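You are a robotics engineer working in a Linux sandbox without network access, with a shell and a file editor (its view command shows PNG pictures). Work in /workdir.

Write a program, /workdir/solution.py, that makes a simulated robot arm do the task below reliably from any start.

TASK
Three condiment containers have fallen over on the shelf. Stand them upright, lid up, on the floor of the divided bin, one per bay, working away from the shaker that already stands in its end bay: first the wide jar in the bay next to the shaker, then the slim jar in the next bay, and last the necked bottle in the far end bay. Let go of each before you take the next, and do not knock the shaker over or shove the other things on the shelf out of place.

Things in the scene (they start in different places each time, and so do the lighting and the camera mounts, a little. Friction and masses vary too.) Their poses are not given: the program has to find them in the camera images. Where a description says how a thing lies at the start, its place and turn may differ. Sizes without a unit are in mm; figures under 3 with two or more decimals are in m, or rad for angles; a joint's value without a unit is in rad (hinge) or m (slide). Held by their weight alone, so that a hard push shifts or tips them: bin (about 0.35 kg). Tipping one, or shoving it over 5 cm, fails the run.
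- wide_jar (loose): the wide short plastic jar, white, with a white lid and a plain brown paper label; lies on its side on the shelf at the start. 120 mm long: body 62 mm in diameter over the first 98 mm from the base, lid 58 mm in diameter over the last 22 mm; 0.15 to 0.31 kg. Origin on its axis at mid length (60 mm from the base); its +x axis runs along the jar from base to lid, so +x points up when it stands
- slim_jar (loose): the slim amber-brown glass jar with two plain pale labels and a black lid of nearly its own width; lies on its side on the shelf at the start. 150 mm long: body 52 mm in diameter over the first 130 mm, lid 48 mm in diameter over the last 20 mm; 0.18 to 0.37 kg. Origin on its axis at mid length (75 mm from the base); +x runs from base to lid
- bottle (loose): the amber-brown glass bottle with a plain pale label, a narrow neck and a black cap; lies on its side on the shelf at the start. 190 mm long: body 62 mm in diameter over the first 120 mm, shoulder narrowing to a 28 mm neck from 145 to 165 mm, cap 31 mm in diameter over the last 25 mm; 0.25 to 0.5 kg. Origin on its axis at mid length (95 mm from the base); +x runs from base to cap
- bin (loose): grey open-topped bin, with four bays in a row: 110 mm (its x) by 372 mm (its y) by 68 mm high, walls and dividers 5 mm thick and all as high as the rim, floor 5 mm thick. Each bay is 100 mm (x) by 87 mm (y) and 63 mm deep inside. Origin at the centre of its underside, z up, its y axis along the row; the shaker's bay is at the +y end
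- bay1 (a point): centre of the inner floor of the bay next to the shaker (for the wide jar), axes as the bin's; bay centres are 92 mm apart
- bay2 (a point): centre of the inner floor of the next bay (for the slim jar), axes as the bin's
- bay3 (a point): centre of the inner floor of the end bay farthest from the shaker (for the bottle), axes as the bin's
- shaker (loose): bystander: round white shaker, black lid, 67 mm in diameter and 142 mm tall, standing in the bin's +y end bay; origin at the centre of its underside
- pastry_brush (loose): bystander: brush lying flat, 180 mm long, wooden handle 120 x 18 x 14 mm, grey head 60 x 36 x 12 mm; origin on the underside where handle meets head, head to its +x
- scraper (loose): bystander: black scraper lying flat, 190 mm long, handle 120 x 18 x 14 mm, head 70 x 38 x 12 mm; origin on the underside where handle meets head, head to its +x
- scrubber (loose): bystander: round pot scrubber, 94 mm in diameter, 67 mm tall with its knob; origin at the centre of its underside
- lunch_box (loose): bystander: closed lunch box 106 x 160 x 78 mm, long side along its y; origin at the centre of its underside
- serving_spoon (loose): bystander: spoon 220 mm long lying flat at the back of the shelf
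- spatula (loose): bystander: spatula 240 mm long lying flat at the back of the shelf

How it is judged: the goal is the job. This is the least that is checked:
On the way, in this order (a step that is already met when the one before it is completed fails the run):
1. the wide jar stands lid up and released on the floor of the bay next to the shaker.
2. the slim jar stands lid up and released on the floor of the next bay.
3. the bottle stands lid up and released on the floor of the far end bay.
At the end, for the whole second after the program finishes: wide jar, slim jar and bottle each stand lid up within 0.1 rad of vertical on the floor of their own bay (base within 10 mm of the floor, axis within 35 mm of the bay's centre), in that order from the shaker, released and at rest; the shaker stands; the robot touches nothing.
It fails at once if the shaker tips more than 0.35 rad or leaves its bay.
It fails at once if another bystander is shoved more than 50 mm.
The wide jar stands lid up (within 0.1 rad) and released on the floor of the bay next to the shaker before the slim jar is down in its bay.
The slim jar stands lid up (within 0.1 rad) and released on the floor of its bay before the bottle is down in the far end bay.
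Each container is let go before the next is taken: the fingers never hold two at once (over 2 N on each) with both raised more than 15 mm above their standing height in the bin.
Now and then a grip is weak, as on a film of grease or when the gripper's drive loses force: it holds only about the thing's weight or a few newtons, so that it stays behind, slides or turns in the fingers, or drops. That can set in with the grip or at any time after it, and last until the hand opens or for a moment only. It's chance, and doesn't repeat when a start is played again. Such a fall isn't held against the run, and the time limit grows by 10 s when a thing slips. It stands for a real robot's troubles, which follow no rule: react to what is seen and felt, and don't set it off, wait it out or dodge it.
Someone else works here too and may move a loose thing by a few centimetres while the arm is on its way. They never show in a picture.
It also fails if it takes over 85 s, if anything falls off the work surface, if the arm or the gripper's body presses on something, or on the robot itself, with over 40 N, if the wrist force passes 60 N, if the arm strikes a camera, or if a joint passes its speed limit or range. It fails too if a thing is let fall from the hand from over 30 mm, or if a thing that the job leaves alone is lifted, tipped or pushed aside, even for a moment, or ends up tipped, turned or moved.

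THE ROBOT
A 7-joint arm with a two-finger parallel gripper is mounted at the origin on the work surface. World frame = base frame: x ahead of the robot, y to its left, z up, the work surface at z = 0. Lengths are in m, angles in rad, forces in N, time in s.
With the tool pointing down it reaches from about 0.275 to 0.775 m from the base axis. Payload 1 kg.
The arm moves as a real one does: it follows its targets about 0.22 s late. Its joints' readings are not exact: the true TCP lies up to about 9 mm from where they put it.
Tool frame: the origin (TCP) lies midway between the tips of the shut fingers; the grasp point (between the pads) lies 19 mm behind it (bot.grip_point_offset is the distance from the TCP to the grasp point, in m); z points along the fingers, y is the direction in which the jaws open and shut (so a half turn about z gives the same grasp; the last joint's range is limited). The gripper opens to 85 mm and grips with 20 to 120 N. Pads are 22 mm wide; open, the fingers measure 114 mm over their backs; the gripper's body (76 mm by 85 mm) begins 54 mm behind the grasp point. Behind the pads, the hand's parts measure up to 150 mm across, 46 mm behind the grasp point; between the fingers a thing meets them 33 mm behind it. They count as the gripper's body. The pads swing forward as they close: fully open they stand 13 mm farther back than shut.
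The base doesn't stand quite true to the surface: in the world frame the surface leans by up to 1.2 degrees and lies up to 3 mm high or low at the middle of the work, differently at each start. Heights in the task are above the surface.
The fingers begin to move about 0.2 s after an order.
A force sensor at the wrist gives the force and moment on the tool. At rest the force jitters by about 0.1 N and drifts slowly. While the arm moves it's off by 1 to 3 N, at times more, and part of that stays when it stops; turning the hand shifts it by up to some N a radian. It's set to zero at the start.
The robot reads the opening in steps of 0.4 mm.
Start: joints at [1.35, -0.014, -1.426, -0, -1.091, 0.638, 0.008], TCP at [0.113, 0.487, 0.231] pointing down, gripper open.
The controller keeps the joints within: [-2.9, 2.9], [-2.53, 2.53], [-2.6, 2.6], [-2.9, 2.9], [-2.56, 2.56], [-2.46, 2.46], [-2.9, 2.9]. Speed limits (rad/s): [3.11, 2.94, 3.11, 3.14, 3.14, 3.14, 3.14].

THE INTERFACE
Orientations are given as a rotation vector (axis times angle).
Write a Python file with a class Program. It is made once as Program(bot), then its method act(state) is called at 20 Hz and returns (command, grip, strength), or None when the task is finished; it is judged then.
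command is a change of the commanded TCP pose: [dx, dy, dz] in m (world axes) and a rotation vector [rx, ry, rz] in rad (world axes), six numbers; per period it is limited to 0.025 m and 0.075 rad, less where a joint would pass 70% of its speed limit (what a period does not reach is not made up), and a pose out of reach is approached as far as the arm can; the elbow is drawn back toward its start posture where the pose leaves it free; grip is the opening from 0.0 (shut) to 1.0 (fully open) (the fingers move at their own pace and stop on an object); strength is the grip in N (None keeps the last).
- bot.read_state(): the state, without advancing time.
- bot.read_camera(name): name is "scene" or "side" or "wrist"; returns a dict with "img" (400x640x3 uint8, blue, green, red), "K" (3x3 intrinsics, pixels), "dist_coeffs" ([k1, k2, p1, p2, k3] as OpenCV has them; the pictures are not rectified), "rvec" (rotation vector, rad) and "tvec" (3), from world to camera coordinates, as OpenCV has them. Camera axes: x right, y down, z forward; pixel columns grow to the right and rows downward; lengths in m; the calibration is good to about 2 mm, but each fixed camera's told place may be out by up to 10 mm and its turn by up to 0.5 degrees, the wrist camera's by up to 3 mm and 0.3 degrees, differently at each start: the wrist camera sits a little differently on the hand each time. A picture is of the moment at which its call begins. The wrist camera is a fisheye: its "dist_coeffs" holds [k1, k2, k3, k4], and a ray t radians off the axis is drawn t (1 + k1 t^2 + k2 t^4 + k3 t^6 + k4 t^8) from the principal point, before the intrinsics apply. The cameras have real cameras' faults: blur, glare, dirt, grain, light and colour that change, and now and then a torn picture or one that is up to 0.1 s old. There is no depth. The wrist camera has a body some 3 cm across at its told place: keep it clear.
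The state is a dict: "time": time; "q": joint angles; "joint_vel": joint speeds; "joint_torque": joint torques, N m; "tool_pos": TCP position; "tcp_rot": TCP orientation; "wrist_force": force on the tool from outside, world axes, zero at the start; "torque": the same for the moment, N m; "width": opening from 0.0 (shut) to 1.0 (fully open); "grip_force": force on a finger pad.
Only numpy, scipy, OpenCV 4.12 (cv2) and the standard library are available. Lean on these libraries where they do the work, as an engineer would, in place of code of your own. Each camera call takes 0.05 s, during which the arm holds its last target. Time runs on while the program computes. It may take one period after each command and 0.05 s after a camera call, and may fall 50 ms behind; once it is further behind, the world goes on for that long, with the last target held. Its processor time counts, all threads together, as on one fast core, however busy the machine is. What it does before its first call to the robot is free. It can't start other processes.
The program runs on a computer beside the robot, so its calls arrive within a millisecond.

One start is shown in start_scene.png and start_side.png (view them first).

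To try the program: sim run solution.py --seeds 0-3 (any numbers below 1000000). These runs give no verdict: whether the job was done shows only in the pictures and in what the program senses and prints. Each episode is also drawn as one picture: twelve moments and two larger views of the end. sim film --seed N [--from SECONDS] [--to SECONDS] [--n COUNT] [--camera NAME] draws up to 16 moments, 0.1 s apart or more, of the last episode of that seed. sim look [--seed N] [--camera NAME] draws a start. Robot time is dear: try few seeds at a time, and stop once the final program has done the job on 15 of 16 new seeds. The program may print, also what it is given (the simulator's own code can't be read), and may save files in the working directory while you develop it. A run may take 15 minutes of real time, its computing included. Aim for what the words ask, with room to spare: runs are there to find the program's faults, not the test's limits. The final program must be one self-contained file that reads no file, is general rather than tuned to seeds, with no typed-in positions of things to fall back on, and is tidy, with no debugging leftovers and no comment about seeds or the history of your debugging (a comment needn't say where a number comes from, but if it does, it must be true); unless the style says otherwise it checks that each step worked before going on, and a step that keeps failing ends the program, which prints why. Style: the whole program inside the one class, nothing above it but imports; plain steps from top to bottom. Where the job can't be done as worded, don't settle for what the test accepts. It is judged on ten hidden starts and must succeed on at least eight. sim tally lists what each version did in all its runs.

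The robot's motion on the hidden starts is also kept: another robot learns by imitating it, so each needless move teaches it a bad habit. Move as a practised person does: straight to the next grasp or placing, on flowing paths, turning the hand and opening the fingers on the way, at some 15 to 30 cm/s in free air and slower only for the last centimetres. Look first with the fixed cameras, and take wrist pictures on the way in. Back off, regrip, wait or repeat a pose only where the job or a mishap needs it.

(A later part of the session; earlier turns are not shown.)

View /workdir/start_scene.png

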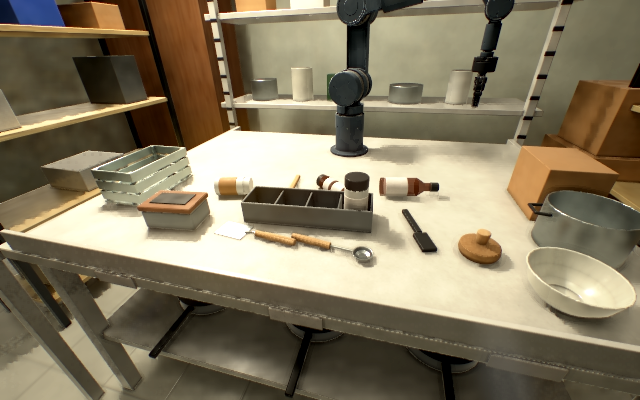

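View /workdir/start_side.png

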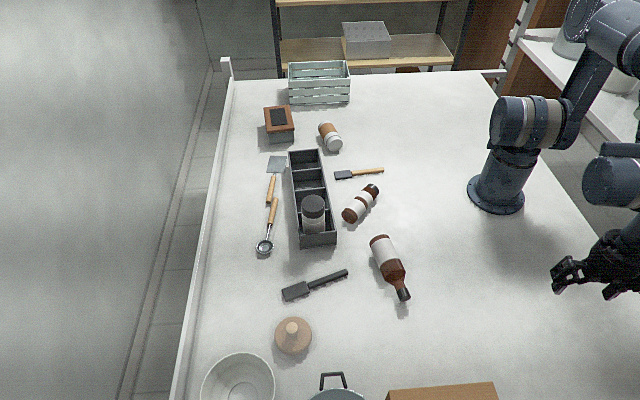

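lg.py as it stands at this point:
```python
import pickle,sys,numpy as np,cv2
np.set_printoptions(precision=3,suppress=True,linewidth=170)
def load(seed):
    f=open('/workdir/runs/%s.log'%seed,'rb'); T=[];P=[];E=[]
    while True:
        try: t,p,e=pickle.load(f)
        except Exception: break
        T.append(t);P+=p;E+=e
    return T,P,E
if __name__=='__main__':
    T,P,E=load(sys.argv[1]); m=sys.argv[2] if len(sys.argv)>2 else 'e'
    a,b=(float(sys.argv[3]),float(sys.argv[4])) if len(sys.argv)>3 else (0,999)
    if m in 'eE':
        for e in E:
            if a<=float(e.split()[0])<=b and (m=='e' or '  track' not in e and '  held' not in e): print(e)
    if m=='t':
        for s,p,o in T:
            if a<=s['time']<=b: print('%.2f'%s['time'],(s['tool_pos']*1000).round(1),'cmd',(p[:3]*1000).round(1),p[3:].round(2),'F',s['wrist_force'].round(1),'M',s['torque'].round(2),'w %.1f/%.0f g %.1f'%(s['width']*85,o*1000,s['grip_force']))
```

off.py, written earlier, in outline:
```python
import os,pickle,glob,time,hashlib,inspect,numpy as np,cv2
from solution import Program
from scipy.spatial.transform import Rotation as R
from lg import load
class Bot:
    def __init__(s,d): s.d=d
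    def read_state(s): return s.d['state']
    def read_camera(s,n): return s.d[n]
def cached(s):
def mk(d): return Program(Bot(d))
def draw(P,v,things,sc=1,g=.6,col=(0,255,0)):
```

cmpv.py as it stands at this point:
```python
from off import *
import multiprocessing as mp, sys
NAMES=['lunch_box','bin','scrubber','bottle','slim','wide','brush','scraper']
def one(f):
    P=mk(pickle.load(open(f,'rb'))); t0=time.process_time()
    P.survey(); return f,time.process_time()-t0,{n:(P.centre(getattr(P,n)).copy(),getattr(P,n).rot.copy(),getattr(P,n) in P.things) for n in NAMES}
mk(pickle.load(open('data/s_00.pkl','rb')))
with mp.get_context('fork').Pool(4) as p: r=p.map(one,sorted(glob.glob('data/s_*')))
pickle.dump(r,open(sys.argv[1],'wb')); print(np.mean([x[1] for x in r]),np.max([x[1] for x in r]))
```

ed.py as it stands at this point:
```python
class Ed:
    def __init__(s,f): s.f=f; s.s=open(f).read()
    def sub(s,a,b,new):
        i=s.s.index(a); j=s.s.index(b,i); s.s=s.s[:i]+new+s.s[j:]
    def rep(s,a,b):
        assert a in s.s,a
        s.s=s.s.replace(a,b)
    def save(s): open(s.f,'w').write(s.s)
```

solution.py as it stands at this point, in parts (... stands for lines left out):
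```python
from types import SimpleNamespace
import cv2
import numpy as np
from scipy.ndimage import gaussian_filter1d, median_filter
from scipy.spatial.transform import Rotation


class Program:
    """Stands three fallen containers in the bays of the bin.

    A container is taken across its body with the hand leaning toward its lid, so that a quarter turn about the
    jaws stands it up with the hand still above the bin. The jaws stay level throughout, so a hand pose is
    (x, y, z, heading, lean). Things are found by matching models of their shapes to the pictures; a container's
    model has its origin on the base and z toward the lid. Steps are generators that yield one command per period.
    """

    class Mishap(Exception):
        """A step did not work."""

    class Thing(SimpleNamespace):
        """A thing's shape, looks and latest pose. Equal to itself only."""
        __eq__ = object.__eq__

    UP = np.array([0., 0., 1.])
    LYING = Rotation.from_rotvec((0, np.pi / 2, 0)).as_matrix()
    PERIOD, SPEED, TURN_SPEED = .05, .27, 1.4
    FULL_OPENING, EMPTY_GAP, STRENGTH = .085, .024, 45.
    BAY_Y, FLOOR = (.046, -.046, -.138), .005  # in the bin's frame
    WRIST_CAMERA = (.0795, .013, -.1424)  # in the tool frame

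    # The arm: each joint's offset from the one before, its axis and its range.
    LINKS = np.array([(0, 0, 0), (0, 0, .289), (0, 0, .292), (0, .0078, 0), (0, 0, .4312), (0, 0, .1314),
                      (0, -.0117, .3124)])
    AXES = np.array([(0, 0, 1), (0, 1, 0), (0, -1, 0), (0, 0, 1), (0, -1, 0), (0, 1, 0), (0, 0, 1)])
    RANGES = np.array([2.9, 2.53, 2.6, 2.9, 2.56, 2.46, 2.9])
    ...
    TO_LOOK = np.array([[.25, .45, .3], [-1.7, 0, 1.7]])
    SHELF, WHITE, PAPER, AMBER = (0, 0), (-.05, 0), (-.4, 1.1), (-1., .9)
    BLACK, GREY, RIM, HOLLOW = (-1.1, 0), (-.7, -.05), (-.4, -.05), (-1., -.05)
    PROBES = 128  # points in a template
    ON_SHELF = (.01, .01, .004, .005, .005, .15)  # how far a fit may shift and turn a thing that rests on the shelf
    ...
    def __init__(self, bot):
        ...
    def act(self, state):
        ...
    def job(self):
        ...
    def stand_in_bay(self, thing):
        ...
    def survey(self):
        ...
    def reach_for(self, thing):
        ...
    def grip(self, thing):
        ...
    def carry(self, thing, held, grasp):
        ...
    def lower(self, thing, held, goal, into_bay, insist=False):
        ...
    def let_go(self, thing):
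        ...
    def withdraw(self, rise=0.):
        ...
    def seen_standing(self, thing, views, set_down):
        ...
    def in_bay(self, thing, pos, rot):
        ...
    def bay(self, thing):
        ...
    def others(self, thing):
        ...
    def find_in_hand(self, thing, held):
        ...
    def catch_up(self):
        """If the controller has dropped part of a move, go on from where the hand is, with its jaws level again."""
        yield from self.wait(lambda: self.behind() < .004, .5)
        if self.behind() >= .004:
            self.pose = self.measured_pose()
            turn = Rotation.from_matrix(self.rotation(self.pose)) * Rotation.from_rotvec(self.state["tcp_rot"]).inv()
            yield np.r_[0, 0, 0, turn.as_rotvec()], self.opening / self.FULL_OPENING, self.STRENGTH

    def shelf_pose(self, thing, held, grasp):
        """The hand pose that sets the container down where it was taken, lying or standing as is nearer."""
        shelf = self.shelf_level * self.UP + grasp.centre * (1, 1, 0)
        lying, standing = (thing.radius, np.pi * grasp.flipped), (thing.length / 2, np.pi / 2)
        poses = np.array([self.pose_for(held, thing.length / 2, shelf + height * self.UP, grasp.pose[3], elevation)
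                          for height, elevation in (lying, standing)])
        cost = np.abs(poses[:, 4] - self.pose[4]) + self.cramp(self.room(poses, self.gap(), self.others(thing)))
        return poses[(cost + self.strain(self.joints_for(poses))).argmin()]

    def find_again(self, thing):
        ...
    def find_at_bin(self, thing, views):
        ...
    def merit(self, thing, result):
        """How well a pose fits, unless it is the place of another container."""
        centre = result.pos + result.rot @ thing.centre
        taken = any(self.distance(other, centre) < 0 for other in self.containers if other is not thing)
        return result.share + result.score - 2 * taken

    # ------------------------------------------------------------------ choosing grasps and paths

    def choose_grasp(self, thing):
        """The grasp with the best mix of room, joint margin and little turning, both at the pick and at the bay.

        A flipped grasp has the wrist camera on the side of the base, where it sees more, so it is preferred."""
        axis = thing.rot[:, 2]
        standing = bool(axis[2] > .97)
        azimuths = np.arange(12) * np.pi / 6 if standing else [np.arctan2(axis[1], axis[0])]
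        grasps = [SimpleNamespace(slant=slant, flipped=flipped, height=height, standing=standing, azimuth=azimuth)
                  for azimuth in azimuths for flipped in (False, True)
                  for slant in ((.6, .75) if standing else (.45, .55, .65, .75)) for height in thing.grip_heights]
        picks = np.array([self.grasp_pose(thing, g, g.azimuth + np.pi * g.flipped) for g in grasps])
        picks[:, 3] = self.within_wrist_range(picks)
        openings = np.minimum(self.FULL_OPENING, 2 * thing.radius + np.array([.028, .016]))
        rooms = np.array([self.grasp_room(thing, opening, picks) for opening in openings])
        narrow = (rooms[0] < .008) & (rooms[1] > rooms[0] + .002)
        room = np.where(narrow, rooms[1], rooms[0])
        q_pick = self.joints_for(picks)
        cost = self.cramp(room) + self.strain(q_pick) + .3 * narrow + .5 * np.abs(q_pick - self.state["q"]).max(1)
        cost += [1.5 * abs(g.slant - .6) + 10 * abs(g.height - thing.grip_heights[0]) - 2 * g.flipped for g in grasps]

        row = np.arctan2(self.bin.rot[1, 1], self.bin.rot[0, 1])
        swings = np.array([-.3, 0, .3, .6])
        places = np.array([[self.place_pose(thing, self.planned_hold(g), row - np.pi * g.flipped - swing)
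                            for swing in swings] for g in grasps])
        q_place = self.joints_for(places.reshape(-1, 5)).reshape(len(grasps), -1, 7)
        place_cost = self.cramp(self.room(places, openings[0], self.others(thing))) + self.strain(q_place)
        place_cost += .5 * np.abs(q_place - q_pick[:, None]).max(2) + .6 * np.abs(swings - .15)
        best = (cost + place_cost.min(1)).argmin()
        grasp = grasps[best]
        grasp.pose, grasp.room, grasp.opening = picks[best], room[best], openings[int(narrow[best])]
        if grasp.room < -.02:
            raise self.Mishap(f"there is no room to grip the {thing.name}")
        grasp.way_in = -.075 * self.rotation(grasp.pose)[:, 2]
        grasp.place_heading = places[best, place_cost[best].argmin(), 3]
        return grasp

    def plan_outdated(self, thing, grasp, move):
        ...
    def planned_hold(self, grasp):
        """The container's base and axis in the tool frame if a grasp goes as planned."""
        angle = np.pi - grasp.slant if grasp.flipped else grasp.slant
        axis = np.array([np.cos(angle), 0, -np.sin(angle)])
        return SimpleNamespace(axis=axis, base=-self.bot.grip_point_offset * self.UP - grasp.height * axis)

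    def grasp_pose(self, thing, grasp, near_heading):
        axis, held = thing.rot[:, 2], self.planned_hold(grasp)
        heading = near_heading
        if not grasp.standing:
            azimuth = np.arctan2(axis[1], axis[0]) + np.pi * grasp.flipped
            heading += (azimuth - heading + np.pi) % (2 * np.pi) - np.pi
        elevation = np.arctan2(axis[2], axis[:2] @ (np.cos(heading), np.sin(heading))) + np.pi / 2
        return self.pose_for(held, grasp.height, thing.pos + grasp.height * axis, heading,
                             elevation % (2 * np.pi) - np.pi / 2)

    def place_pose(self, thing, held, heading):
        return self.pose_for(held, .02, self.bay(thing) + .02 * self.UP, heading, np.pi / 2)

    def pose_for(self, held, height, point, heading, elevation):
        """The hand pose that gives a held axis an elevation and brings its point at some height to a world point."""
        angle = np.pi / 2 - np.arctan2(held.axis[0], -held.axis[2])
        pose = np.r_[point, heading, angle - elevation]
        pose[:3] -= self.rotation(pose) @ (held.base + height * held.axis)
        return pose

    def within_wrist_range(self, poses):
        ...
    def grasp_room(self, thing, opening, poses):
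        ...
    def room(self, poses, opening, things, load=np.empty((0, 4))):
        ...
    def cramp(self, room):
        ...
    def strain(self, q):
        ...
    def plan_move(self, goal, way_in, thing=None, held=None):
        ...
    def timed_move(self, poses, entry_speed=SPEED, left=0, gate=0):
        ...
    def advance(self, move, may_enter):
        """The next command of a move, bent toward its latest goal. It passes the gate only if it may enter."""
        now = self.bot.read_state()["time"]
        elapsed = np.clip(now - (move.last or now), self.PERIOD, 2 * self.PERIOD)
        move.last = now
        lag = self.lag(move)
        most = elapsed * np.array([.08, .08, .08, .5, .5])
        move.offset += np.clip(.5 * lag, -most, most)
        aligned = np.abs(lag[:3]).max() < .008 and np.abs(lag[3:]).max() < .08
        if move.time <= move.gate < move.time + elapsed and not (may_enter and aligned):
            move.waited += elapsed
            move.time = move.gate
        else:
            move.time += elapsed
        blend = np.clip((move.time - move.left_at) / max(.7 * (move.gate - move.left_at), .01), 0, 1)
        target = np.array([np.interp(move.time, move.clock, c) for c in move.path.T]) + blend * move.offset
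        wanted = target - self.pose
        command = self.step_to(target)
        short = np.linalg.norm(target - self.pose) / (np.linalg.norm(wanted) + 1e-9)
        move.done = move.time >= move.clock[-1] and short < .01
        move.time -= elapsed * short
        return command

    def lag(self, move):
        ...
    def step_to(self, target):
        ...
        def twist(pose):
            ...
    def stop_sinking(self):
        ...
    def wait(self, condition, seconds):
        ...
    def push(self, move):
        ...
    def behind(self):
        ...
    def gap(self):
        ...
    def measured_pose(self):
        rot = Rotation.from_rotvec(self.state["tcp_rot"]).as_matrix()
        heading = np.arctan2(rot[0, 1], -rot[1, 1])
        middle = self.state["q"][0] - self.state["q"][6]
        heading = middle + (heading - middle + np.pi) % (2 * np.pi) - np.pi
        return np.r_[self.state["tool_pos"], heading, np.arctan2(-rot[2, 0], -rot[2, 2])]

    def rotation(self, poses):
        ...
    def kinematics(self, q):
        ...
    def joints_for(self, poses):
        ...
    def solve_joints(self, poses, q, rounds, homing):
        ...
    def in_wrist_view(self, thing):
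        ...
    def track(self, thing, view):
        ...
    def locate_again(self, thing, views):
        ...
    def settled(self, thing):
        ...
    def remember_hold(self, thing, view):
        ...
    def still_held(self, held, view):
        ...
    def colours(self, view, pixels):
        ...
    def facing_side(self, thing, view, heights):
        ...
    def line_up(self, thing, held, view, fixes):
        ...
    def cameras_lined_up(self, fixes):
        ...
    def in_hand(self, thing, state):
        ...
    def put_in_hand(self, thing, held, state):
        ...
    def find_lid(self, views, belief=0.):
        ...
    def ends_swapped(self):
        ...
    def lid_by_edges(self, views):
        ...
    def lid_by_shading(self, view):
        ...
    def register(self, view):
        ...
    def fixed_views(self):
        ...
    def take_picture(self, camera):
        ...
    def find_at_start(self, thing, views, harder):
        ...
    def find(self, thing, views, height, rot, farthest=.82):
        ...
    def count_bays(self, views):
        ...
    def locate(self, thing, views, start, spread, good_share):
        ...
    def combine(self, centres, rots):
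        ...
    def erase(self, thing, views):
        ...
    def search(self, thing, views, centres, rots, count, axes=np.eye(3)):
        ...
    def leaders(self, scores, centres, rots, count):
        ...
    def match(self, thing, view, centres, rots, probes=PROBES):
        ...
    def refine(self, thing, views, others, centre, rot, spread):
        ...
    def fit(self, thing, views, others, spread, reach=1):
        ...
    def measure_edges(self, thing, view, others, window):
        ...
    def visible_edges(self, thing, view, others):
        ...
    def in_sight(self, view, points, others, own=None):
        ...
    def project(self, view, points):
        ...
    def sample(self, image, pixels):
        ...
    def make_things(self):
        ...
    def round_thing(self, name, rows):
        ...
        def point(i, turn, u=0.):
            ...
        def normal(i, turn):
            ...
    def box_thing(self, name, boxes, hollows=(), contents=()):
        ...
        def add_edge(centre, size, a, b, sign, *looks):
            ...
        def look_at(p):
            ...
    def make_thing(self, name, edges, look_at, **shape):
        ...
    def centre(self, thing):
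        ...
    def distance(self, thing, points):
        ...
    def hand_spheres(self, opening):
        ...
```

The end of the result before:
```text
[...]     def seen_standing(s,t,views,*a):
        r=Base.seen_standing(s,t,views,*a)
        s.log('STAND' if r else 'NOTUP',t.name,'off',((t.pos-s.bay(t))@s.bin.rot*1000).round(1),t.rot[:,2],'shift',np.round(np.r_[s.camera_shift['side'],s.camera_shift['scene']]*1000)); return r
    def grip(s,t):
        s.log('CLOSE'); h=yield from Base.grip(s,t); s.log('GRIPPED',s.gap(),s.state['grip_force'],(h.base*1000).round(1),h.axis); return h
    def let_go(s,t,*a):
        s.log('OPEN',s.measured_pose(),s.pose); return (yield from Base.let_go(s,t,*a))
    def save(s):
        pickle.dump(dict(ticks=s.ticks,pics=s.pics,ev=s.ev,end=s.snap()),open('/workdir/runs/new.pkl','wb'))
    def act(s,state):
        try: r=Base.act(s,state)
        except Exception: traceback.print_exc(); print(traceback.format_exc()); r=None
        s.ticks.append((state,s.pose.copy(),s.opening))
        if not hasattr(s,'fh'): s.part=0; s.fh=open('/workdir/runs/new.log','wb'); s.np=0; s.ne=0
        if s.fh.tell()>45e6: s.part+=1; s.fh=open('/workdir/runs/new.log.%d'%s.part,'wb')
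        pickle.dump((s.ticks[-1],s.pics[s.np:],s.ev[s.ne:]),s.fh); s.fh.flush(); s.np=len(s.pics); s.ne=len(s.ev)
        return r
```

```bash
cd /workdir && export OMP_NUM_THREADS=1 OPENBLAS_NUM_THREADS=1 && python lg.py 402 t 22.0 24.9 | cut -c1-170; cat > rm402.py <<'E'
from off import *
T,pics,E=load('402'); P=mk({'state':T[0][0]})
p=[p for p in pics if p['state']['time']>23.2][0]; v=replay(P,p); P.shelf_level=-.003
for t in P.things: print(t.name,t.pos,t.rot[:,2 if t.boxes is None else 1])
g=P.choose_grasp(P.bottle); print(g)
sp=P.hand_spheres(g.opening)
for d in (0,.015,.03,.06):
    pose=g.pose-np.r_[d*P.rotation(g.pose)[:,2],0,0]; pts=sp[:,:3]@P.rotation(pose).T+pose[:3]
    print(d,[(t.name,round(1000*(P.distance(t,pts)-sp[:,3]).min(),1),(P.distance(t,pts)-sp[:,3]).argmin()%16) for t in P.others(P.bottle) if (P.distance(t,pts)-sp[:,3]).min()<.03], (pts[:,2]-sp[:,3]).min())
print(sp[:16])
E
python rm402.py; sim film --seed 402 --from 22.8 --to 25.2 --n 8 --camera wrist
```

```text
22.03 [519.8 -45.7 138.2] cmd [513.4 -31.  136.2] [-0.8  -0.68] F [ 2.4  1.7 -1. ] M [ 0.17  0.46 -0.1 ] w 78.1/78 g 0.0
22.08 [518.5 -43.7 138.2] cmd [511.1 -28.5 135.2] [-0.87 -0.67] F [ 3.   0.9 -1.3] M [ 0.17  0.42 -0.07] w 78.1/78 g 0.0
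22.13 [517.2 -41.4 138.5] cmd [508.9 -26.1 134.1] [-0.94 -0.66] F [1.8 0.7 0.6] M [ 0.19  0.38 -0.09] w 78.1/78 g 0.0
22.18 [515.9 -39.1 138.8] cmd [506.5 -23.6 132.7] [-1.01 -0.64] F [0.6 0.4 0.2] M [ 0.22  0.37 -0.07] w 78.1/78 g 0.0
22.23 [514.4 -36.9 138.8] cmd [504.2 -21.2 131.2] [-1.08 -0.63] F [ 2.5  2.  -1.6] M [ 0.24  0.32 -0.08] w 78.1/78 g 0.0
22.28 [512.8 -34.8 138.6] cmd [501.8 -18.6 129.5] [-1.15 -0.62] F [ 2.1  2.3 -1.4] M [ 0.28  0.33 -0.07] w 78.1/78 g 0.0
22.33 [511.6 -33.6 139.2] cmd [499.3 -16.1 127.5] [-1.22 -0.61] F [ 2.   1.7 -1.1] M [ 0.26  0.27 -0.07] w 78.1/78 g 0.0
22.38 [510.1 -31.9 139. ] cmd [496.7 -13.5 125.1] [-1.28 -0.6 ] F [ 3.2  2.1 -0.8] M [ 0.28  0.26 -0.07] w 78.1/78 g 0.0
22.43 [507.9 -29.5 138. ] cmd [495.7  -9.6 121.8] [-1.36 -0.59] F [ 2.7  2.6 -0.7] M [ 0.29  0.25 -0.09] w 78.1/78 g 0.0
22.53 [503.9 -23.9 135.2] cmd [496.7  -5.2 118.9] [-1.42 -0.58] F [ 1.   0.  -0.8] M [ 0.33  0.21 -0.07] w 78.1/78 g 0.0
22.58 [502.5 -20.7 133.8] cmd [492.4  -0.5 112.5] [-1.49 -0.56] F [1.8 0.2 0.4] M [ 0.34  0.17 -0.07] w 78.1/78 g 0.0
22.68 [499.4 -15.2 130.1] cmd [489.5   3.  107.6] [-1.54 -0.56] F [ 2.4  1.6 -0.3] M [ 0.33  0.17 -0.09] w 78.1/78 g 0.0
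22.73 [498.8 -12.5 128.1] cmd [482.7   5.9  91.5] [-1.57 -0.55] F [2.3 0.5 0.3] M [ 0.31  0.11 -0.08] w 78.1/78 g 0.0
22.83 [496.1  -6.8 122.5] cmd [480.2   5.6  83.1] [-1.58 -0.55] F [ 3.1  2.  -0.5] M [ 0.33  0.1  -0.08] w 78.1/78 g 0.0
22.88 [494.8  -4.1 118.9] cmd [478.5   4.1  75.2] [-1.58 -0.55] F [4.3 2.6 1.8] M [ 0.3   0.07 -0.07] w 78.1/78 g 0.0
22.93 [493.1  -1.6 113.6] cmd [477.6   1.6  68. ] [-1.58 -0.55] F [3.4 2.5 0.7] M [ 0.32  0.06 -0.07] w 78.1/78 g 0.0
22.98 [490.8   0.3 106.8] cmd [476.7  -5.1  56. ] [-1.58 -0.55] F [ 2.7  1.5 -0.8] M [ 0.33  0.06 -0.07] w 78.1/78 g 0.0
23.08 [486.5   1.5  94. ] cmd [476.6  -8.3  50.9] [-1.58 -0.55] F [ 2.6  1.7 -0. ] M [ 0.33  0.04 -0.08] w 78.1/78 g 0.0
23.13 [484.8   1.1  87.7] cmd [476.5 -11.2  46.3] [-1.58 -0.55] F [ 3.  -0.3  0.1] M [ 0.31  0.09 -0.08] w 78.1/78 g 0.0
23.18 [483.7   0.   80.2] cmd [476.4 -13.9  42.1] [-1.58 -0.55] F [ 3.3 -0.9  0.1] M [ 0.34  0.04 -0.08] w 78.1/78 g 0.0
23.23 [482.   -2.2  72.1] cmd [476.5 -18.   35.3] [-1.58 -0.55] F [ 2.9  0.  -0.5] M [ 0.34  0.05 -0.07] w 78.1/78 g 0.0
23.33 [478.2  -8.3  57.6] cmd [476.5 -19.8  32.4] [-1.58 -0.55] F [ 2.4  1.5 -1.1] M [ 0.31  0.05 -0.07] w 78.1/78 g 0.0
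23.38 [477.1 -10.6  51.9] cmd [476.5 -21.4  29.7] [-1.58 -0.55] F [2.6 0.  0.1] M [ 0.32  0.06 -0.09] w 78.1/78 g 0.0
23.43 [476.7 -12.4  46.9] cmd [476.5 -23.   27.2] [-1.58 -0.55] F [3.2 1.1 0.2] M [ 0.31  0.03 -0.08] w 78.1/78 g 0.0
23.48 [476.5 -14.1  42.4] cmd [476.5 -24.4  24.9] [-1.58 -0.55] F [ 2.2 -0.1  1.1] M [ 0.3   0.06 -0.08] w 78.1/78 g 0.0
23.53 [476.2 -15.7  38.3] cmd [476.5 -25.7  22.8] [-1.58 -0.55] F [ 2.5  1.2 -0.2] M [ 0.33  0.04 -0.09] w 78.1/78 g 0.0
23.58 [476.  -17.3  34.8] cmd [476.5 -26.8  20.9] [-1.58 -0.55] F [2.8 1.  0.1] M [ 0.33  0.06 -0.08] w 78.1/78 g 0.0
23.63 [476.  -19.4  31.8] cmd [476.5 -27.9  19.1] [-1.58 -0.55] F [ 2.9  0.5 -0.2] M [ 0.31  0.06 -0.07] w 78.1/78 g 0.0
23.68 [476.2 -21.3  29.2] cmd [476.5 -28.8  17.6] [-1.58 -0.55] F [2.4 1.8 0.1] M [ 0.31  0.04 -0.1 ] w 78.1/78 g 0.0
23.73 [475.7 -23.3  27.2] cmd [476.5 -29.7  16.2] [-1.58 -0.55] F [ 2.7  0.7 -1. ] M [ 0.32  0.03 -0.06] w 78.1/78 g 0.0
23.78 [475.6 -24.6  25. ] cmd [476.5 -30.4  15. ] [-1.58 -0.55] F [-2.1  0.5  0.8] M [ 0.31  0.4  -0.27] w 78.1/78 g 0.3
23.83 [475.7 -25.6  22.5] cmd [476.5 -31.1  14. ] [-1.58 -0.55] F [-0.5  0.9 -0.8] M [ 0.32  0.37 -0.24] w 78.1/78 g 0.0
23.88 [475.8 -26.8  20.6] cmd [476.5 -31.5  13.3] [-1.58 -0.55] F [-0.4  1.5  0.3] M [ 0.3   0.34 -0.24] w 78.1/78 g 0.0
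23.93 [475.8 -27.9  18.9] cmd [476.5 -31.8  12.8] [-1.58 -0.55] F [-0.5  1.3  0.8] M [ 0.31  0.34 -0.23] w 78.1/78 g 0.1
23.98 [475.9 -28.8  17.5] cmd [476.5 -31.9  12.5] [-1.58 -0.55] F [-0.3  1.4  1.4] M [ 0.29  0.31 -0.22] w 78.1/78 g 0.2
24.03 [476.2 -29.5  16.5] cmd [476.5 -32.   12.4] [-1.58 -0.55] F [-0.3  1.8  4. ] M [ 0.13  0.16 -0.29] w 78.1/78 g 0.0
24.08 [476.4 -30.   15.6] cmd [476.5 -32.   12.4] [-1.58 -0.55] F [0.  1.4 0.4] M [ 0.3   0.28 -0.27] w 78.1/0 g 0.0
24.13 [476.4 -30.5  14.7] cmd [476.5 -32.   12.4] [-1.58 -0.55] F [ 0.2  1.3 -0.4] M [ 0.33  0.31 -0.25] w 78.1/0 g 0.0
24.28 [476.5 -31.3  13.5] cmd [476.5 -32.   12.4] [-1.58 -0.55] F [ 0.4  1.5 -0.2] M [ 0.33  0.29 -0.23] w 78.1/0 g 0.0
24.33 [477.1 -31.2  13.4] cmd [476.5 -32.   12.4] [-1.58 -0.55] F [ 2.4  0.4 -0.4] M [ 0.31  0.03 -0.06] w 72.4/0 g 0.0
24.38 [477.4 -31.3  13.3] cmd [476.5 -32.   12.4] [-1.58 -0.55] F [ 2.7  0.6 -0.2] M [ 0.31  0.04 -0.07] w 65.3/0 g 0.0
24.43 [477.6 -31.4  13.6] cmd [476.5 -32.   13. ] [-1.58 -0.55] F [-0.3  0.7 11.7] M [-0.74  0.51 -0.44] w 59.6/0 g 47.1
24.53 [477.7 -31.7  13.6] cmd [476.5 -32.   14.3] [-1.58 -0.55] F [2.  2.2 7.5] M [-0.18  0.15 -0.14] w 59.6/0 g 46.7
24.58 [477.8 -31.7  13.6] cmd [476.5 -32.   17. ] [-1.58 -0.55] F [2.2 2.4 7.1] M [-0.2   0.15 -0.14] w 59.6/0 g 46.7
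24.63 [477.8 -31.7  13.7] cmd [476.4 -32.1  21.8] [-1.58 -0.55] F [2.  2.5 7.5] M [-0.2   0.16 -0.15] w 59.6/0 g 46.7
24.68 [477.7 -31.7  13.6] cmd [476.  -32.3  28.7] [-1.58 -0.55] F [1.9 2.4 7.5] M [-0.2   0.14 -0.14] w 59.6/0 g 46.7
24.73 [477.8 -31.7  13.6] cmd [475.1 -32.8  37.4] [-1.58 -0.54] F [2.4 2.5 7.2] M [-0.2   0.13 -0.15] w 59.6/0 g 46.7
24.78 [477.6 -31.8  14. ] cmd [473.4 -34.   47.5] [-1.58 -0.52] F [ 2.6  2.2 -4.4] M [ 0.73  0.05 -0.05] w 59.6/0 g 48.9
24.83 [477.2 -32.5  16.2] cmd [470.9 -36.1  58.6] [-1.58 -0.48] F [ 3.4  0.8 -6. ] M [ 0.98 -0.01 -0.04] w 59.2/0 g 49.3
24.88 [475.8 -33.1  20.6] cmd [467.5 -40.2  73.8] [-1.58 -0.41] F [ 3.8  1.3 -6.4] M [ 0.89  0.   -0.06] w 59.2/0 g 49.4
lunch box [ 0.705 -0.43   0.   ] [-0.051 -0.999  0.   ]
bin [ 0.601 -0.003  0.004] [ 0.059  0.998 -0.006]
scrubber [ 0.673  0.392 -0.001] [-0. -0.  1.]
bottle [ 0.475 -0.134  0.027] [0.015 1.    0.001]
slim jar [ 0.59  -0.05  -0.001] [-0.025 -0.042  0.999]
wide jar [0.598 0.043 0.005] [ 0.002 -0.005  1.   ]
brush [ 0.434  0.13  -0.   ] [0.153 0.988 0.   ]
scraper [ 0.424 -0.178 -0.001] [0.093 0.996 0.   ]
namespace(slant=0.65, flipped=True, height=0.111, standing=False, azimuth=np.float64(1.5562508253141178), pose=array([ 0.476, -0.034,  0.012, -1.585, -0.649]), room=np.float64(-0.0029452750552773684), opening=np.float64(0.078), way_in=array([0.001, 0.045, 0.06 ]), place_heading=np.float64(-1.6301162417829373))
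0 [('bin', np.float64(-2.9), np.int64(6)), ('wide jar', np.float64(19.5), np.int64(8))] 0.01564324548410686
0.015 [('bin', np.float64(-1.8), np.int64(5)), ('wide jar', np.float64(18.7), np.int64(7))] 0.02759219266354932
0.03 [('bin', np.float64(3.5), np.int64(5)), ('wide jar', np.float64(18.2), np.int64(6))] 0.039541139842991783
0.06 [('bin', np.float64(18.5), np.int64(0)), ('wide jar', np.float64(19.5), np.int64(6))] 0.0634390342018767
[[ 0.005  0.045 -0.016  0.006]
 [ 0.005  0.045 -0.026  0.007]
 [ 0.005  0.046 -0.037  0.007]
 [ 0.005  0.046 -0.047  0.007]
 [ 0.007  0.049 -0.055  0.008]
 [ 0.007  0.064 -0.062  0.008]
 [ 0.007  0.064 -0.073  0.009]
 [ 0.007  0.062 -0.092  0.01 ]
 [ 0.007  0.06  -0.112  0.011]
 [ 0.013  0.044 -0.058  0.007]
 [ 0.013  0.036 -0.07   0.007]
 [ 0.013  0.028 -0.082  0.007]
 [ 0.013  0.02  -0.094  0.007]
 [ 0.011  0.02  -0.106  0.02 ]
 [ 0.012  0.018 -0.128  0.024]
 [ 0.013  0.016 -0.15   0.027]]
picture: /workdir/pics/part_7_402.png
```

```bash
cd /workdir && export OMP_NUM_THREADS=1 OPENBLAS_NUM_THREADS=1 && python - <<'E'
from lg import *
T,P,E=load('402'); ps=[p for p in P if p['cam']!='wrist'][:2]
pickle.dump({'state':ps[0]['state'],'side':ps[0]['shot'],'scene':ps[1]['shot']},open('data/s_402.pkl','wb'))
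E
python cmpv.py /tmp/new.pkl; cat > rooms.py <<'E'
from off import *
import sys
r=pickle.load(open('/tmp/new.pkl','rb')); out=[]
for f,_,x in r:
    P=mk(pickle.load(open(f,'rb')))
    for n,(c,rot,_) in x.items():
        t=getattr(P,n); t.rot=rot; t.pos=c-rot@t.centre; P.things.append(t)
    for t in P.containers:
        t0=time.process_time(); g=P.choose_grasp(t); dt=time.process_time()-t0
        ax=t.pos+np.linspace(0,t.length,20)[:,None]*t.rot[:,2]; gap=(P.distance(P.bin,ax)-np.interp(np.linspace(0,t.length,20),*t.profile)).min()
        sp=P.hand_spheres(g.opening); pts=sp[:,:3]@P.rotation(g.pose).T+g.pose[:3]
        who=min(P.others(t),key=lambda o:(P.distance(o,pts)-sp[:,3]).min()).name
        lo=[((s[:,:3]@P.rotation(g.pose).T)[:,2]+g.pose[2]-s[:,3]).min()-t.pos[2]+t.radius for s in (sp,P.hand_spheres(2*t.radius))]
        out.append((g.room,f[7:-4],t.name,who,'bin gap %.0f'%(1000*gap),'B' if g.flipped else 'A',g.slant,g.height,round(g.opening,3),getattr(g,'roll',0),'floor %.0f %.0f'%(1000*lo[0],1000*lo[1]),'ms %.0f'%(1000*dt)))
        t.pos,t.rot=P.bay(t),np.eye(3); P.state=dict(P.state,q=P.joints_for(P.place_pose(t,P.planned_hold(g),g.place_heading)[None])[0])
out.sort()
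for o in out[:24]: print('%.1f'%(1000*o[0]),*o[1:])
print(len(out),'rolled',sum(o[9]!=0 for o in out),'min bin gaps',sorted(int(o[4].split()[-1]) for o in out)[:12])
E
python rooms.py
```

```text
1.4546556939814816 3.1027845749999994
-1.7 402 bottle bin bin gap 33 B 0.45 0.104 0.085 0 floor 22 16 ms 27
1.4 304 bottle bin bin gap 42 B 0.55 0.104 0.078 0 floor 20 15 ms 28
5.6 302 bottle bin bin gap 42 B 0.45 0.104 0.085 0 floor 22 16 ms 27
7.0 307 wide jar bin bin gap 49 B 0.65 0.086 0.078 0 floor 19 15 ms 21
8.8 12 bottle lunch box bin gap 138 B 0.45 0.095 0.078 0 floor 20 16 ms 25
9.1 316 wide jar lunch box bin gap 132 B 0.45 0.086 0.085 0 floor 22 16 ms 18
11.5 28 wide jar bin bin gap 58 B 0.65 0.086 0.085 0 floor 21 15 ms 20
12.0 301 bottle bin bin gap 40 B 0.55 0.111 0.085 0 floor 22 15 ms 29
12.4 14 bottle bin bin gap 47 B 0.65 0.095 0.085 0 floor 21 15 ms 28
13.2 302 slim jar bottle bin gap 135 B 0.55 0.1 0.08 0 floor 15 9 ms 26
13.4 316 bottle scrubber bin gap 147 B 0.55 0.104 0.085 0 floor 22 15 ms 25
14.2 301 slim jar scrubber bin gap 133 B 0.55 0.09 0.08 0 floor 15 9 ms 25
14.4 11 bottle scrubber bin gap 199 A 0.65 0.104 0.085 0 floor 22 16 ms 24
14.5 402 slim jar lunch box bin gap 100 A 0.55 0.1 0.08 0 floor 15 9 ms 25
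14.9 26 slim jar scrubber bin gap 64 B 0.55 0.1 0.08 0 floor 15 9 ms 25
15.0 310 bottle lunch box bin gap 66 B 0.55 0.104 0.085 0 floor 22 15 ms 27
15.2 13 slim jar scraper bin gap 183 B 0.55 0.1 0.08 0 floor 15 9 ms 24
16.4 303 wide jar brush bin gap 217 B 0.55 0.091 0.085 0 floor 22 15 ms 19
16.4 11 wide jar lunch box bin gap 118 B 0.45 0.091 0.085 0 floor 22 16 ms 37
17.0 315 wide jar lunch box bin gap 96 B 0.55 0.091 0.085 0 floor 22 15 ms 18
17.2 02 wide jar bin bin gap 39 B 0.65 0.086 0.085 0 floor 21 15 ms 20
17.7 306 bottle brush bin gap 180 B 0.65 0.104 0.085 0 floor 21 15 ms 26
18.4 309 bottle scrubber bin gap 129 B 0.55 0.104 0.085 0 floor 22 15 ms 25
18.7 22 wide jar lunch box bin gap 70 B 0.65 0.086 0.085 0 floor 21 15 ms 21
162 rolled 0 min bin gaps [4, 8, 22, 23, 24, 24, 27, 29, 31, 31, 33, 33]
```

```bash
cd /workdir && export OMP_NUM_THREADS=1 OPENBLAS_NUM_THREADS=1 && grep -n ", 0, 0\]\|, 0, 0)\|\[4\]\|, 4\]\|, 5)\|zeros(5\|hypot(\*\|3:\]\|3:" solution.py | cut -c1-150; python - <<'E'
import scipy,numpy as np,timeit
from scipy.spatial.transform import Rotation
print(scipy.__version__)
for n in (1,2,100,400):
    a=np.random.rand(n,3); print(n,timeit.timeit(lambda:Rotation.from_euler('ZXY',a).as_matrix(),number=200)/200*1e6)
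E
```

```text
33:    LINKS = np.array([(0, 0, 0), (0, 0, .289), (0, 0, .292), (0, .0078, 0), (0, 0, .4312), (0, 0, .1314),
208:                near = not doubts and np.linalg.norm(to_go[:2]) < .2 and abs(to_go[4]) < .8
230:            yield self.step_to(self.pose - (0, 0, .001, 0, 0))
250:        out = self.pose + np.r_[1.2 * self.way_out, 0, 0]
251:        move = self.timed_move(np.r_[np.linspace(self.pose, out, 12), np.linspace(out, out + (0, 0, rise, 0, 0), 12)])
273:        return rot[2, 2] > np.cos(.15) and np.hypot(*offset[:2]) < .035 and abs(offset[2]) < .015
320:        cost = np.abs(poses[:, 4] - self.pose[4]) + self.cramp(self.room(poses, self.gap(), self.others(thing)))
401:        q_place = self.joints_for(places.reshape(-1, 5)).reshape(len(grasps), -1, 7)
453:        back = self.rotation(poses)[..., 2] @ np.eye(3, 5)
485:        out, above = self.pose + np.r_[self.way_out, 0, 0], goal + np.r_[way_in, 0, 0]
488:        angles = out[3:] + (above[3:] - out[3:]) * (turned + turned ** 2 * (3 - 2 * turned)) / 2
490:        scale = min(1, np.linalg.norm(span) / .15 + np.abs(above - out)[3:].max())
501:        probes = arcs[:, 3:-2:2]
502:        wanted = .014 + .022 * np.sin(np.pi * u[3:-2:2, 0])
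504:        cost += self.strain(self.joints_for(probes[:, 1::3].reshape(-1, 5))).reshape(len(arcs), -1).max(1)
517:        durations = np.maximum(lengths / speed, np.hypot(*steps[:, 3:].T) / self.TURN_SPEED) + 1e-6
522:        return SimpleNamespace(clock=clock, path=path, goal=poses[-1], offset=np.zeros(5), time=0., done=False,
535:        aligned = np.abs(lag[:3]).max() < .008 and np.abs(lag[3:]).max() < .08
562:        excess = max(1, np.linalg.norm(step[:3]) / .024, np.linalg.norm(step[3:]) / .073,
570:        return self.step_to(self.pose + (0, 0, max(0, self.measured_pose()[2] + .0005 - self.pose[2]), 0, 0))
600:        c, s, cl, sl = np.cos(poses[..., 3]), np.sin(poses[..., 3]), np.cos(poses[..., 4]), np.sin(poses[..., 4])
653:        if thing in self.containers and abs(thing.rot[2, 2]) < .05 and thing.pos[2] < thing.radius + .03:
691:        visible = np.arccos(min(1, thing.radius / np.hypot(*eye[:2])))
720:            places = np.array([recent[0].before] + [old.place for old in recent])[-3:]
806:        arm = np.linspace(joints[:5], joints[1:6], 5).reshape(-1, 3)
838:        salience = cv2.dilate(salience, cv2.getStructuringElement(cv2.MORPH_ELLIPSE, (5, 5)))
843:                    for guess in self.search(thing, views, *self.combine(grid, rots), 5)), key=lambda r: r.score)
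952:            thing.rot = Rotation.from_rotvec(change[3:]).as_matrix() @ thing.rot
1027:            scale = 1 + s * (k[0] + s * (k[1] + s * k[4]))
1102:        for side in np.array([(1., 0, 0), (0, 1, 0), (-1, 0, 0), (0, -1, 0)]):
1.16.1
1 13.629080003738636
2 14.453465000769938
100 189.14455999947677
400 589.7169199943164
```

```bash
cd /workdir && export OMP_NUM_THREADS=1 OPENBLAS_NUM_THREADS=1 && python - <<'E'
from ed import Ed
e=Ed('solution.py')
e.rep("""    jaws stands it up with the hand still above the bin. The jaws stay level throughout, so a hand pose is
    (x, y, z, heading, lean). Things are found by matching models of their shapes to the pictures; a container's
    model has its origin on the base and z toward the lid. Steps are generators that yield one command per period.
""","""    jaws stands it up with the hand still above the bin. A hand pose is (x, y, z, heading, roll, lean); without roll
    the jaws are level. Things are found by matching models of their shapes to the pictures; a container's model has
    its origin on the base and z toward the lid. Steps are generators that yield one command per period.
""")
e.rep("abs(to_go[4]) < .8","abs(to_go[5]) < .8")
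e.rep("self.step_to(self.pose - (0, 0, .001, 0, 0))","self.step_to(self.shifted(self.pose, -.001 * self.UP))")
e.rep("""        out = self.pose + np.r_[1.2 * self.way_out, 0, 0]
        move = self.timed_move(np.r_[np.linspace(self.pose, out, 12), np.linspace(out, out + (0, 0, rise, 0, 0), 12)])
""","""        out = self.shifted(self.pose, 1.2 * self.way_out)
        up = self.shifted(out, rise * self.UP)
        move = self.timed_move(np.r_[np.linspace(self.pose, out, 12), np.linspace(out, up, 12)])
""")
e.rep('''        """If the controller has dropped part of a move, go on from where the hand is, with its jaws level again."""''','''        """If the controller has dropped part of a move, go on from where the hand is."""''')
e.rep("""            turn = Rotation.from_matrix(self.rotation(self.pose)) * Rotation.from_rotvec(self.state["tcp_rot"]).inv()
            yield np.r_[0, 0, 0, turn.as_rotvec()], self.opening / self.FULL_OPENING, self.STRENGTH
""","")
e.rep("""        lying, standing = (thing.radius, np.pi * grasp.flipped), (thing.length / 2, np.pi / 2)
        poses = np.array([self.pose_for(held, thing.length / 2, shelf + height * self.UP, grasp.pose[3], elevation)
                          for height, elevation in (lying, standing)])
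        cost = np.abs(poses[:, 4] - self.pose[4])""","""        lying, standing = (thing.radius, np.pi * grasp.flipped, grasp.roll), (thing.length / 2, np.pi / 2, 0.)
        poses = np.array([self.pose_for(held, thing.length / 2, shelf + height * self.UP, grasp.pose[3], *angles)
                          for height, *angles in (lying, standing)])
        cost = np.abs(poses[:, 5] - self.pose[5])""")
e.rep('''    def choose_grasp(self, thing):
        """The grasp with the best mix''','''    def choose_grasp(self, thing):
        """A grasp with level jaws or, if that is cramped, with the hand rolled about a lying container."""
        grasp = self.best_grasp(thing, 0.)
        if grasp.room < .01 and abs(thing.rot[2, 2]) < .1:
            grasp = min(grasp, self.best_grasp(thing, -.22), self.best_grasp(thing, .22), key=lambda g: g.cost)
        if grasp.room < -.02:
            raise self.Mishap(f"there is no room to grip the {thing.name}")
        return grasp

    def best_grasp(self, thing, roll):
        """The grasp with the best mix''')
e.rep("""        grasps = [SimpleNamespace(slant=slant, flipped=flipped, height=height, standing=standing, azimuth=azimuth)
                  for azimuth in azimuths for flipped in (False, True)
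""","""        grasps = [SimpleNamespace(slant=slant, roll=roll, flipped=flipped, height=height, standing=standing, azimuth=a)
                  for a in azimuths for flipped in (False, True)
""")
e.rep("places.reshape(-1, 5)","places.reshape(-1, 6)")
e.rep("""        best = (cost + place_cost.min(1)).argmin()
        grasp = grasps[best]
        grasp.pose, grasp.room, grasp.opening = picks[best], room[best], openings[int(narrow[best])]
        if grasp.room < -.02:
            raise self.Mishap(f"there is no room to grip the {thing.name}")
""","""        cost += place_cost.min(1) + abs(roll)
        best = cost.argmin()
        grasp = grasps[best]
        grasp.pose, grasp.cost, grasp.room = picks[best], cost[best], room[best]
        grasp.opening = openings[int(narrow[best])]
""")
e.rep('''        """The container's base and axis in the tool frame if a grasp goes as planned."""''','''        """The container's base and axis in the tool frame if a grasp goes as planned.

        A rolled grasp is shallower, which keeps its lower finger off the shelf."""''')
e.rep("""        return SimpleNamespace(axis=axis, base=-self.bot.grip_point_offset * self.UP - grasp.height * axis)
""","""        depth = self.bot.grip_point_offset - .015 * abs(grasp.roll)
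        return SimpleNamespace(axis=axis, base=-depth * self.UP - grasp.height * axis)
""")
e.rep("elevation % (2 * np.pi) - np.pi / 2)","elevation % (2 * np.pi) - np.pi / 2, grasp.roll)")
e.rep("def pose_for(self, held, height, point, heading, elevation):","def pose_for(self, held, height, point, heading, elevation, roll=0.):")
e.rep("pose = np.r_[point, heading, angle - elevation]","pose = np.r_[point, heading, roll, angle - elevation]")
e.rep("""        back = self.rotation(poses)[..., 2] @ np.eye(3, 5)
        return self.room(np.array([poses - d * back for d in (0, .03, .06)]), opening, self.others(thing)).min(0)
""","""        ahead = self.rotation(poses)[..., 2]
        way_in = np.array([self.shifted(poses, -back * ahead) for back in (0, .03, .06)])
        return self.room(way_in, opening, self.others(thing)).min(0)
""")
e.rep("out, above = self.pose + np.r_[self.way_out, 0, 0], goal + np.r_[way_in, 0, 0]","out, above = self.shifted(self.pose, self.way_out), self.shifted(goal, way_in)")
e.rep("probes[:, 1::3].reshape(-1, 5)","probes[:, 1::3].reshape(-1, 6)")
e.rep("np.hypot(*steps[:, 3:].T) / self.TURN_SPEED","np.linalg.norm(steps[:, 3:], axis=1) / self.TURN_SPEED")
e.rep("offset=np.zeros(5)","offset=np.zeros(6)")
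e.rep("elapsed * np.array([.08, .08, .08, .5, .5])","elapsed * np.repeat([.08, .5], 3)")
e.rep("self.step_to(self.pose + (0, 0, max(0, self.measured_pose()[2] + .0005 - self.pose[2]), 0, 0))","self.step_to(self.shifted(self.pose, max(0, self.measured_pose()[2] + .0005 - self.pose[2]) * self.UP))")
s=open('solution.py').read() if False else None
e.rep("""        rot = Rotation.from_rotvec(self.state["tcp_rot"]).as_matrix()
        heading = np.arctan2(rot[0, 1], -rot[1, 1])
""","""        heading, roll, lean = (Rotation.from_rotvec(self.state["tcp_rot"]) * self.POINTING_DOWN.inv()).as_euler("ZXY")
""")
e.rep("""heading, np.arctan2(-rot[2, 0], -rot[2, 2])]
""","""heading, roll, lean]

    def shifted(self, poses, offsets):
        return poses + offsets @ np.eye(3, 6)
""")
e.rep("""        c, s, cl, sl = np.cos(poses[..., 3]), np.sin(poses[..., 3]), np.cos(poses[..., 4]), np.sin(poses[..., 4])
        return np.stack([c * cl, s, -c * sl, s * cl, -c, -s * sl, -sl, 0 * c, -cl], -1).reshape(*poses.shape[:-1], 3, 3)
""","""        turns = Rotation.from_euler("ZXY", poses[..., 3:].reshape(-1, 3)) * self.POINTING_DOWN
        return turns.as_matrix().reshape(*poses.shape[:-1], 3, 3)
""")
e.rep("""    PERIOD, SPEED""","""    POINTING_DOWN = Rotation.from_rotvec((np.pi, 0, 0))
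    PERIOD, SPEED""")
e.save()
E
awk 'length>120{print FILENAME": "FNR}' solution.py; python rooms.py; python - <<'E'
from off import *
import v12
T,pics,E=load('402'); P=mk({'state':T[0][0]})
for s,p,o in T[::80]:
    P.state=s; a=P.measured_pose(); b=v12.Program.measured_pose(P)
    print(a,b,np.abs(P.rotation(a)-R.from_rotvec(s['tcp_rot']).as_matrix()).max().round(9))
E
```

```text
9.7 316 wide jar lunch box bin gap 132 B 0.45 0.091 0.085 0.22 floor 15 11 ms 72
11.5 28 wide jar bin bin gap 58 B 0.65 0.086 0.085 0.0 floor 21 15 ms 45
12.0 301 bottle bin bin gap 40 B 0.55 0.111 0.085 0.0 floor 22 15 ms 35
12.4 14 bottle bin bin gap 47 B 0.65 0.095 0.085 0.0 floor 21 15 ms 35
12.6 12 bottle lunch box bin gap 138 B 0.55 0.104 0.085 0.22 floor 14 10 ms 105
13.2 302 slim jar bottle bin gap 135 B 0.55 0.1 0.08 0.0 floor 15 9 ms 37
13.4 316 bottle scrubber bin gap 147 B 0.55 0.104 0.085 0.0 floor 22 15 ms 31
14.2 301 slim jar scrubber bin gap 133 B 0.55 0.09 0.08 0.0 floor 15 9 ms 31
14.4 11 bottle scrubber bin gap 199 A 0.65 0.104 0.085 0.0 floor 22 16 ms 31
14.5 402 slim jar lunch box bin gap 100 A 0.55 0.1 0.08 0.0 floor 15 9 ms 31
14.6 402 bottle bin bin gap 33 B 0.55 0.104 0.085 0.22 floor 14 10 ms 102
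14.9 26 slim jar scrubber bin gap 64 B 0.55 0.1 0.08 0.0 floor 15 9 ms 32
15.0 310 bottle lunch box bin gap 66 B 0.55 0.104 0.085 0.0 floor 22 15 ms 33
15.1 304 bottle bin bin gap 42 B 0.55 0.104 0.085 0.22 floor 14 10 ms 153
15.2 13 slim jar scraper bin gap 183 B 0.55 0.1 0.08 0.0 floor 15 9 ms 34
16.4 303 wide jar brush bin gap 217 B 0.55 0.091 0.085 0.0 floor 22 15 ms 23
16.4 11 wide jar lunch box bin gap 118 B 0.45 0.091 0.085 0.0 floor 22 16 ms 25
17.0 315 wide jar lunch box bin gap 96 B 0.55 0.091 0.085 0.0 floor 22 15 ms 23
17.2 02 wide jar bin bin gap 39 B 0.65 0.086 0.085 0.0 floor 21 15 ms 45
17.7 306 bottle brush bin gap 180 B 0.65 0.104 0.085 0.0 floor 21 15 ms 33
18.0 307 wide jar bin bin gap 49 B 0.65 0.086 0.085 -0.22 floor 13 10 ms 75
18.4 309 bottle scrubber bin gap 129 B 0.55 0.104 0.085 0.0 floor 22 15 ms 32
18.7 22 wide jar lunch box bin gap 70 B 0.65 0.086 0.085 0.0 floor 21 15 ms 26
18.8 20 bottle scrubber bin gap 172 B 0.55 0.104 0.085 0.0 floor 22 15 ms 31
162 rolled 6 min bin gaps [4, 8, 22, 23, 24, 24, 27, 29, 31, 31, 33, 33]
[0.113 0.487 0.231 1.342 0.    0.001] [0.113 0.487 0.231 1.342 0.001] 0.0
[ 0.487  0.304  0.102  0.957  0.012 -0.491] [ 0.487  0.304  0.102  0.957 -0.491] 0.0
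[ 0.601  0.061  0.082 -1.622  0.001  0.914] [ 0.601  0.061  0.082 -1.622  0.914] 0.0
[ 0.471 -0.295  0.081 -0.994  0.004  0.371] [ 0.471 -0.295  0.081 -0.994  0.371] 0.0
[ 0.591 -0.048  0.095  1.217  0.004 -1.016] [ 0.591 -0.048  0.095  1.217 -1.016] 0.0
[ 0.476 -0.03   0.016 -1.579 -0.001 -0.551] [ 0.476 -0.03   0.016 -1.579 -0.551] 0.0
[ 0.592 -0.124  0.113 -1.622 -0.003  1.026] [ 0.592 -0.124  0.113 -1.622  1.026] 0.0
```

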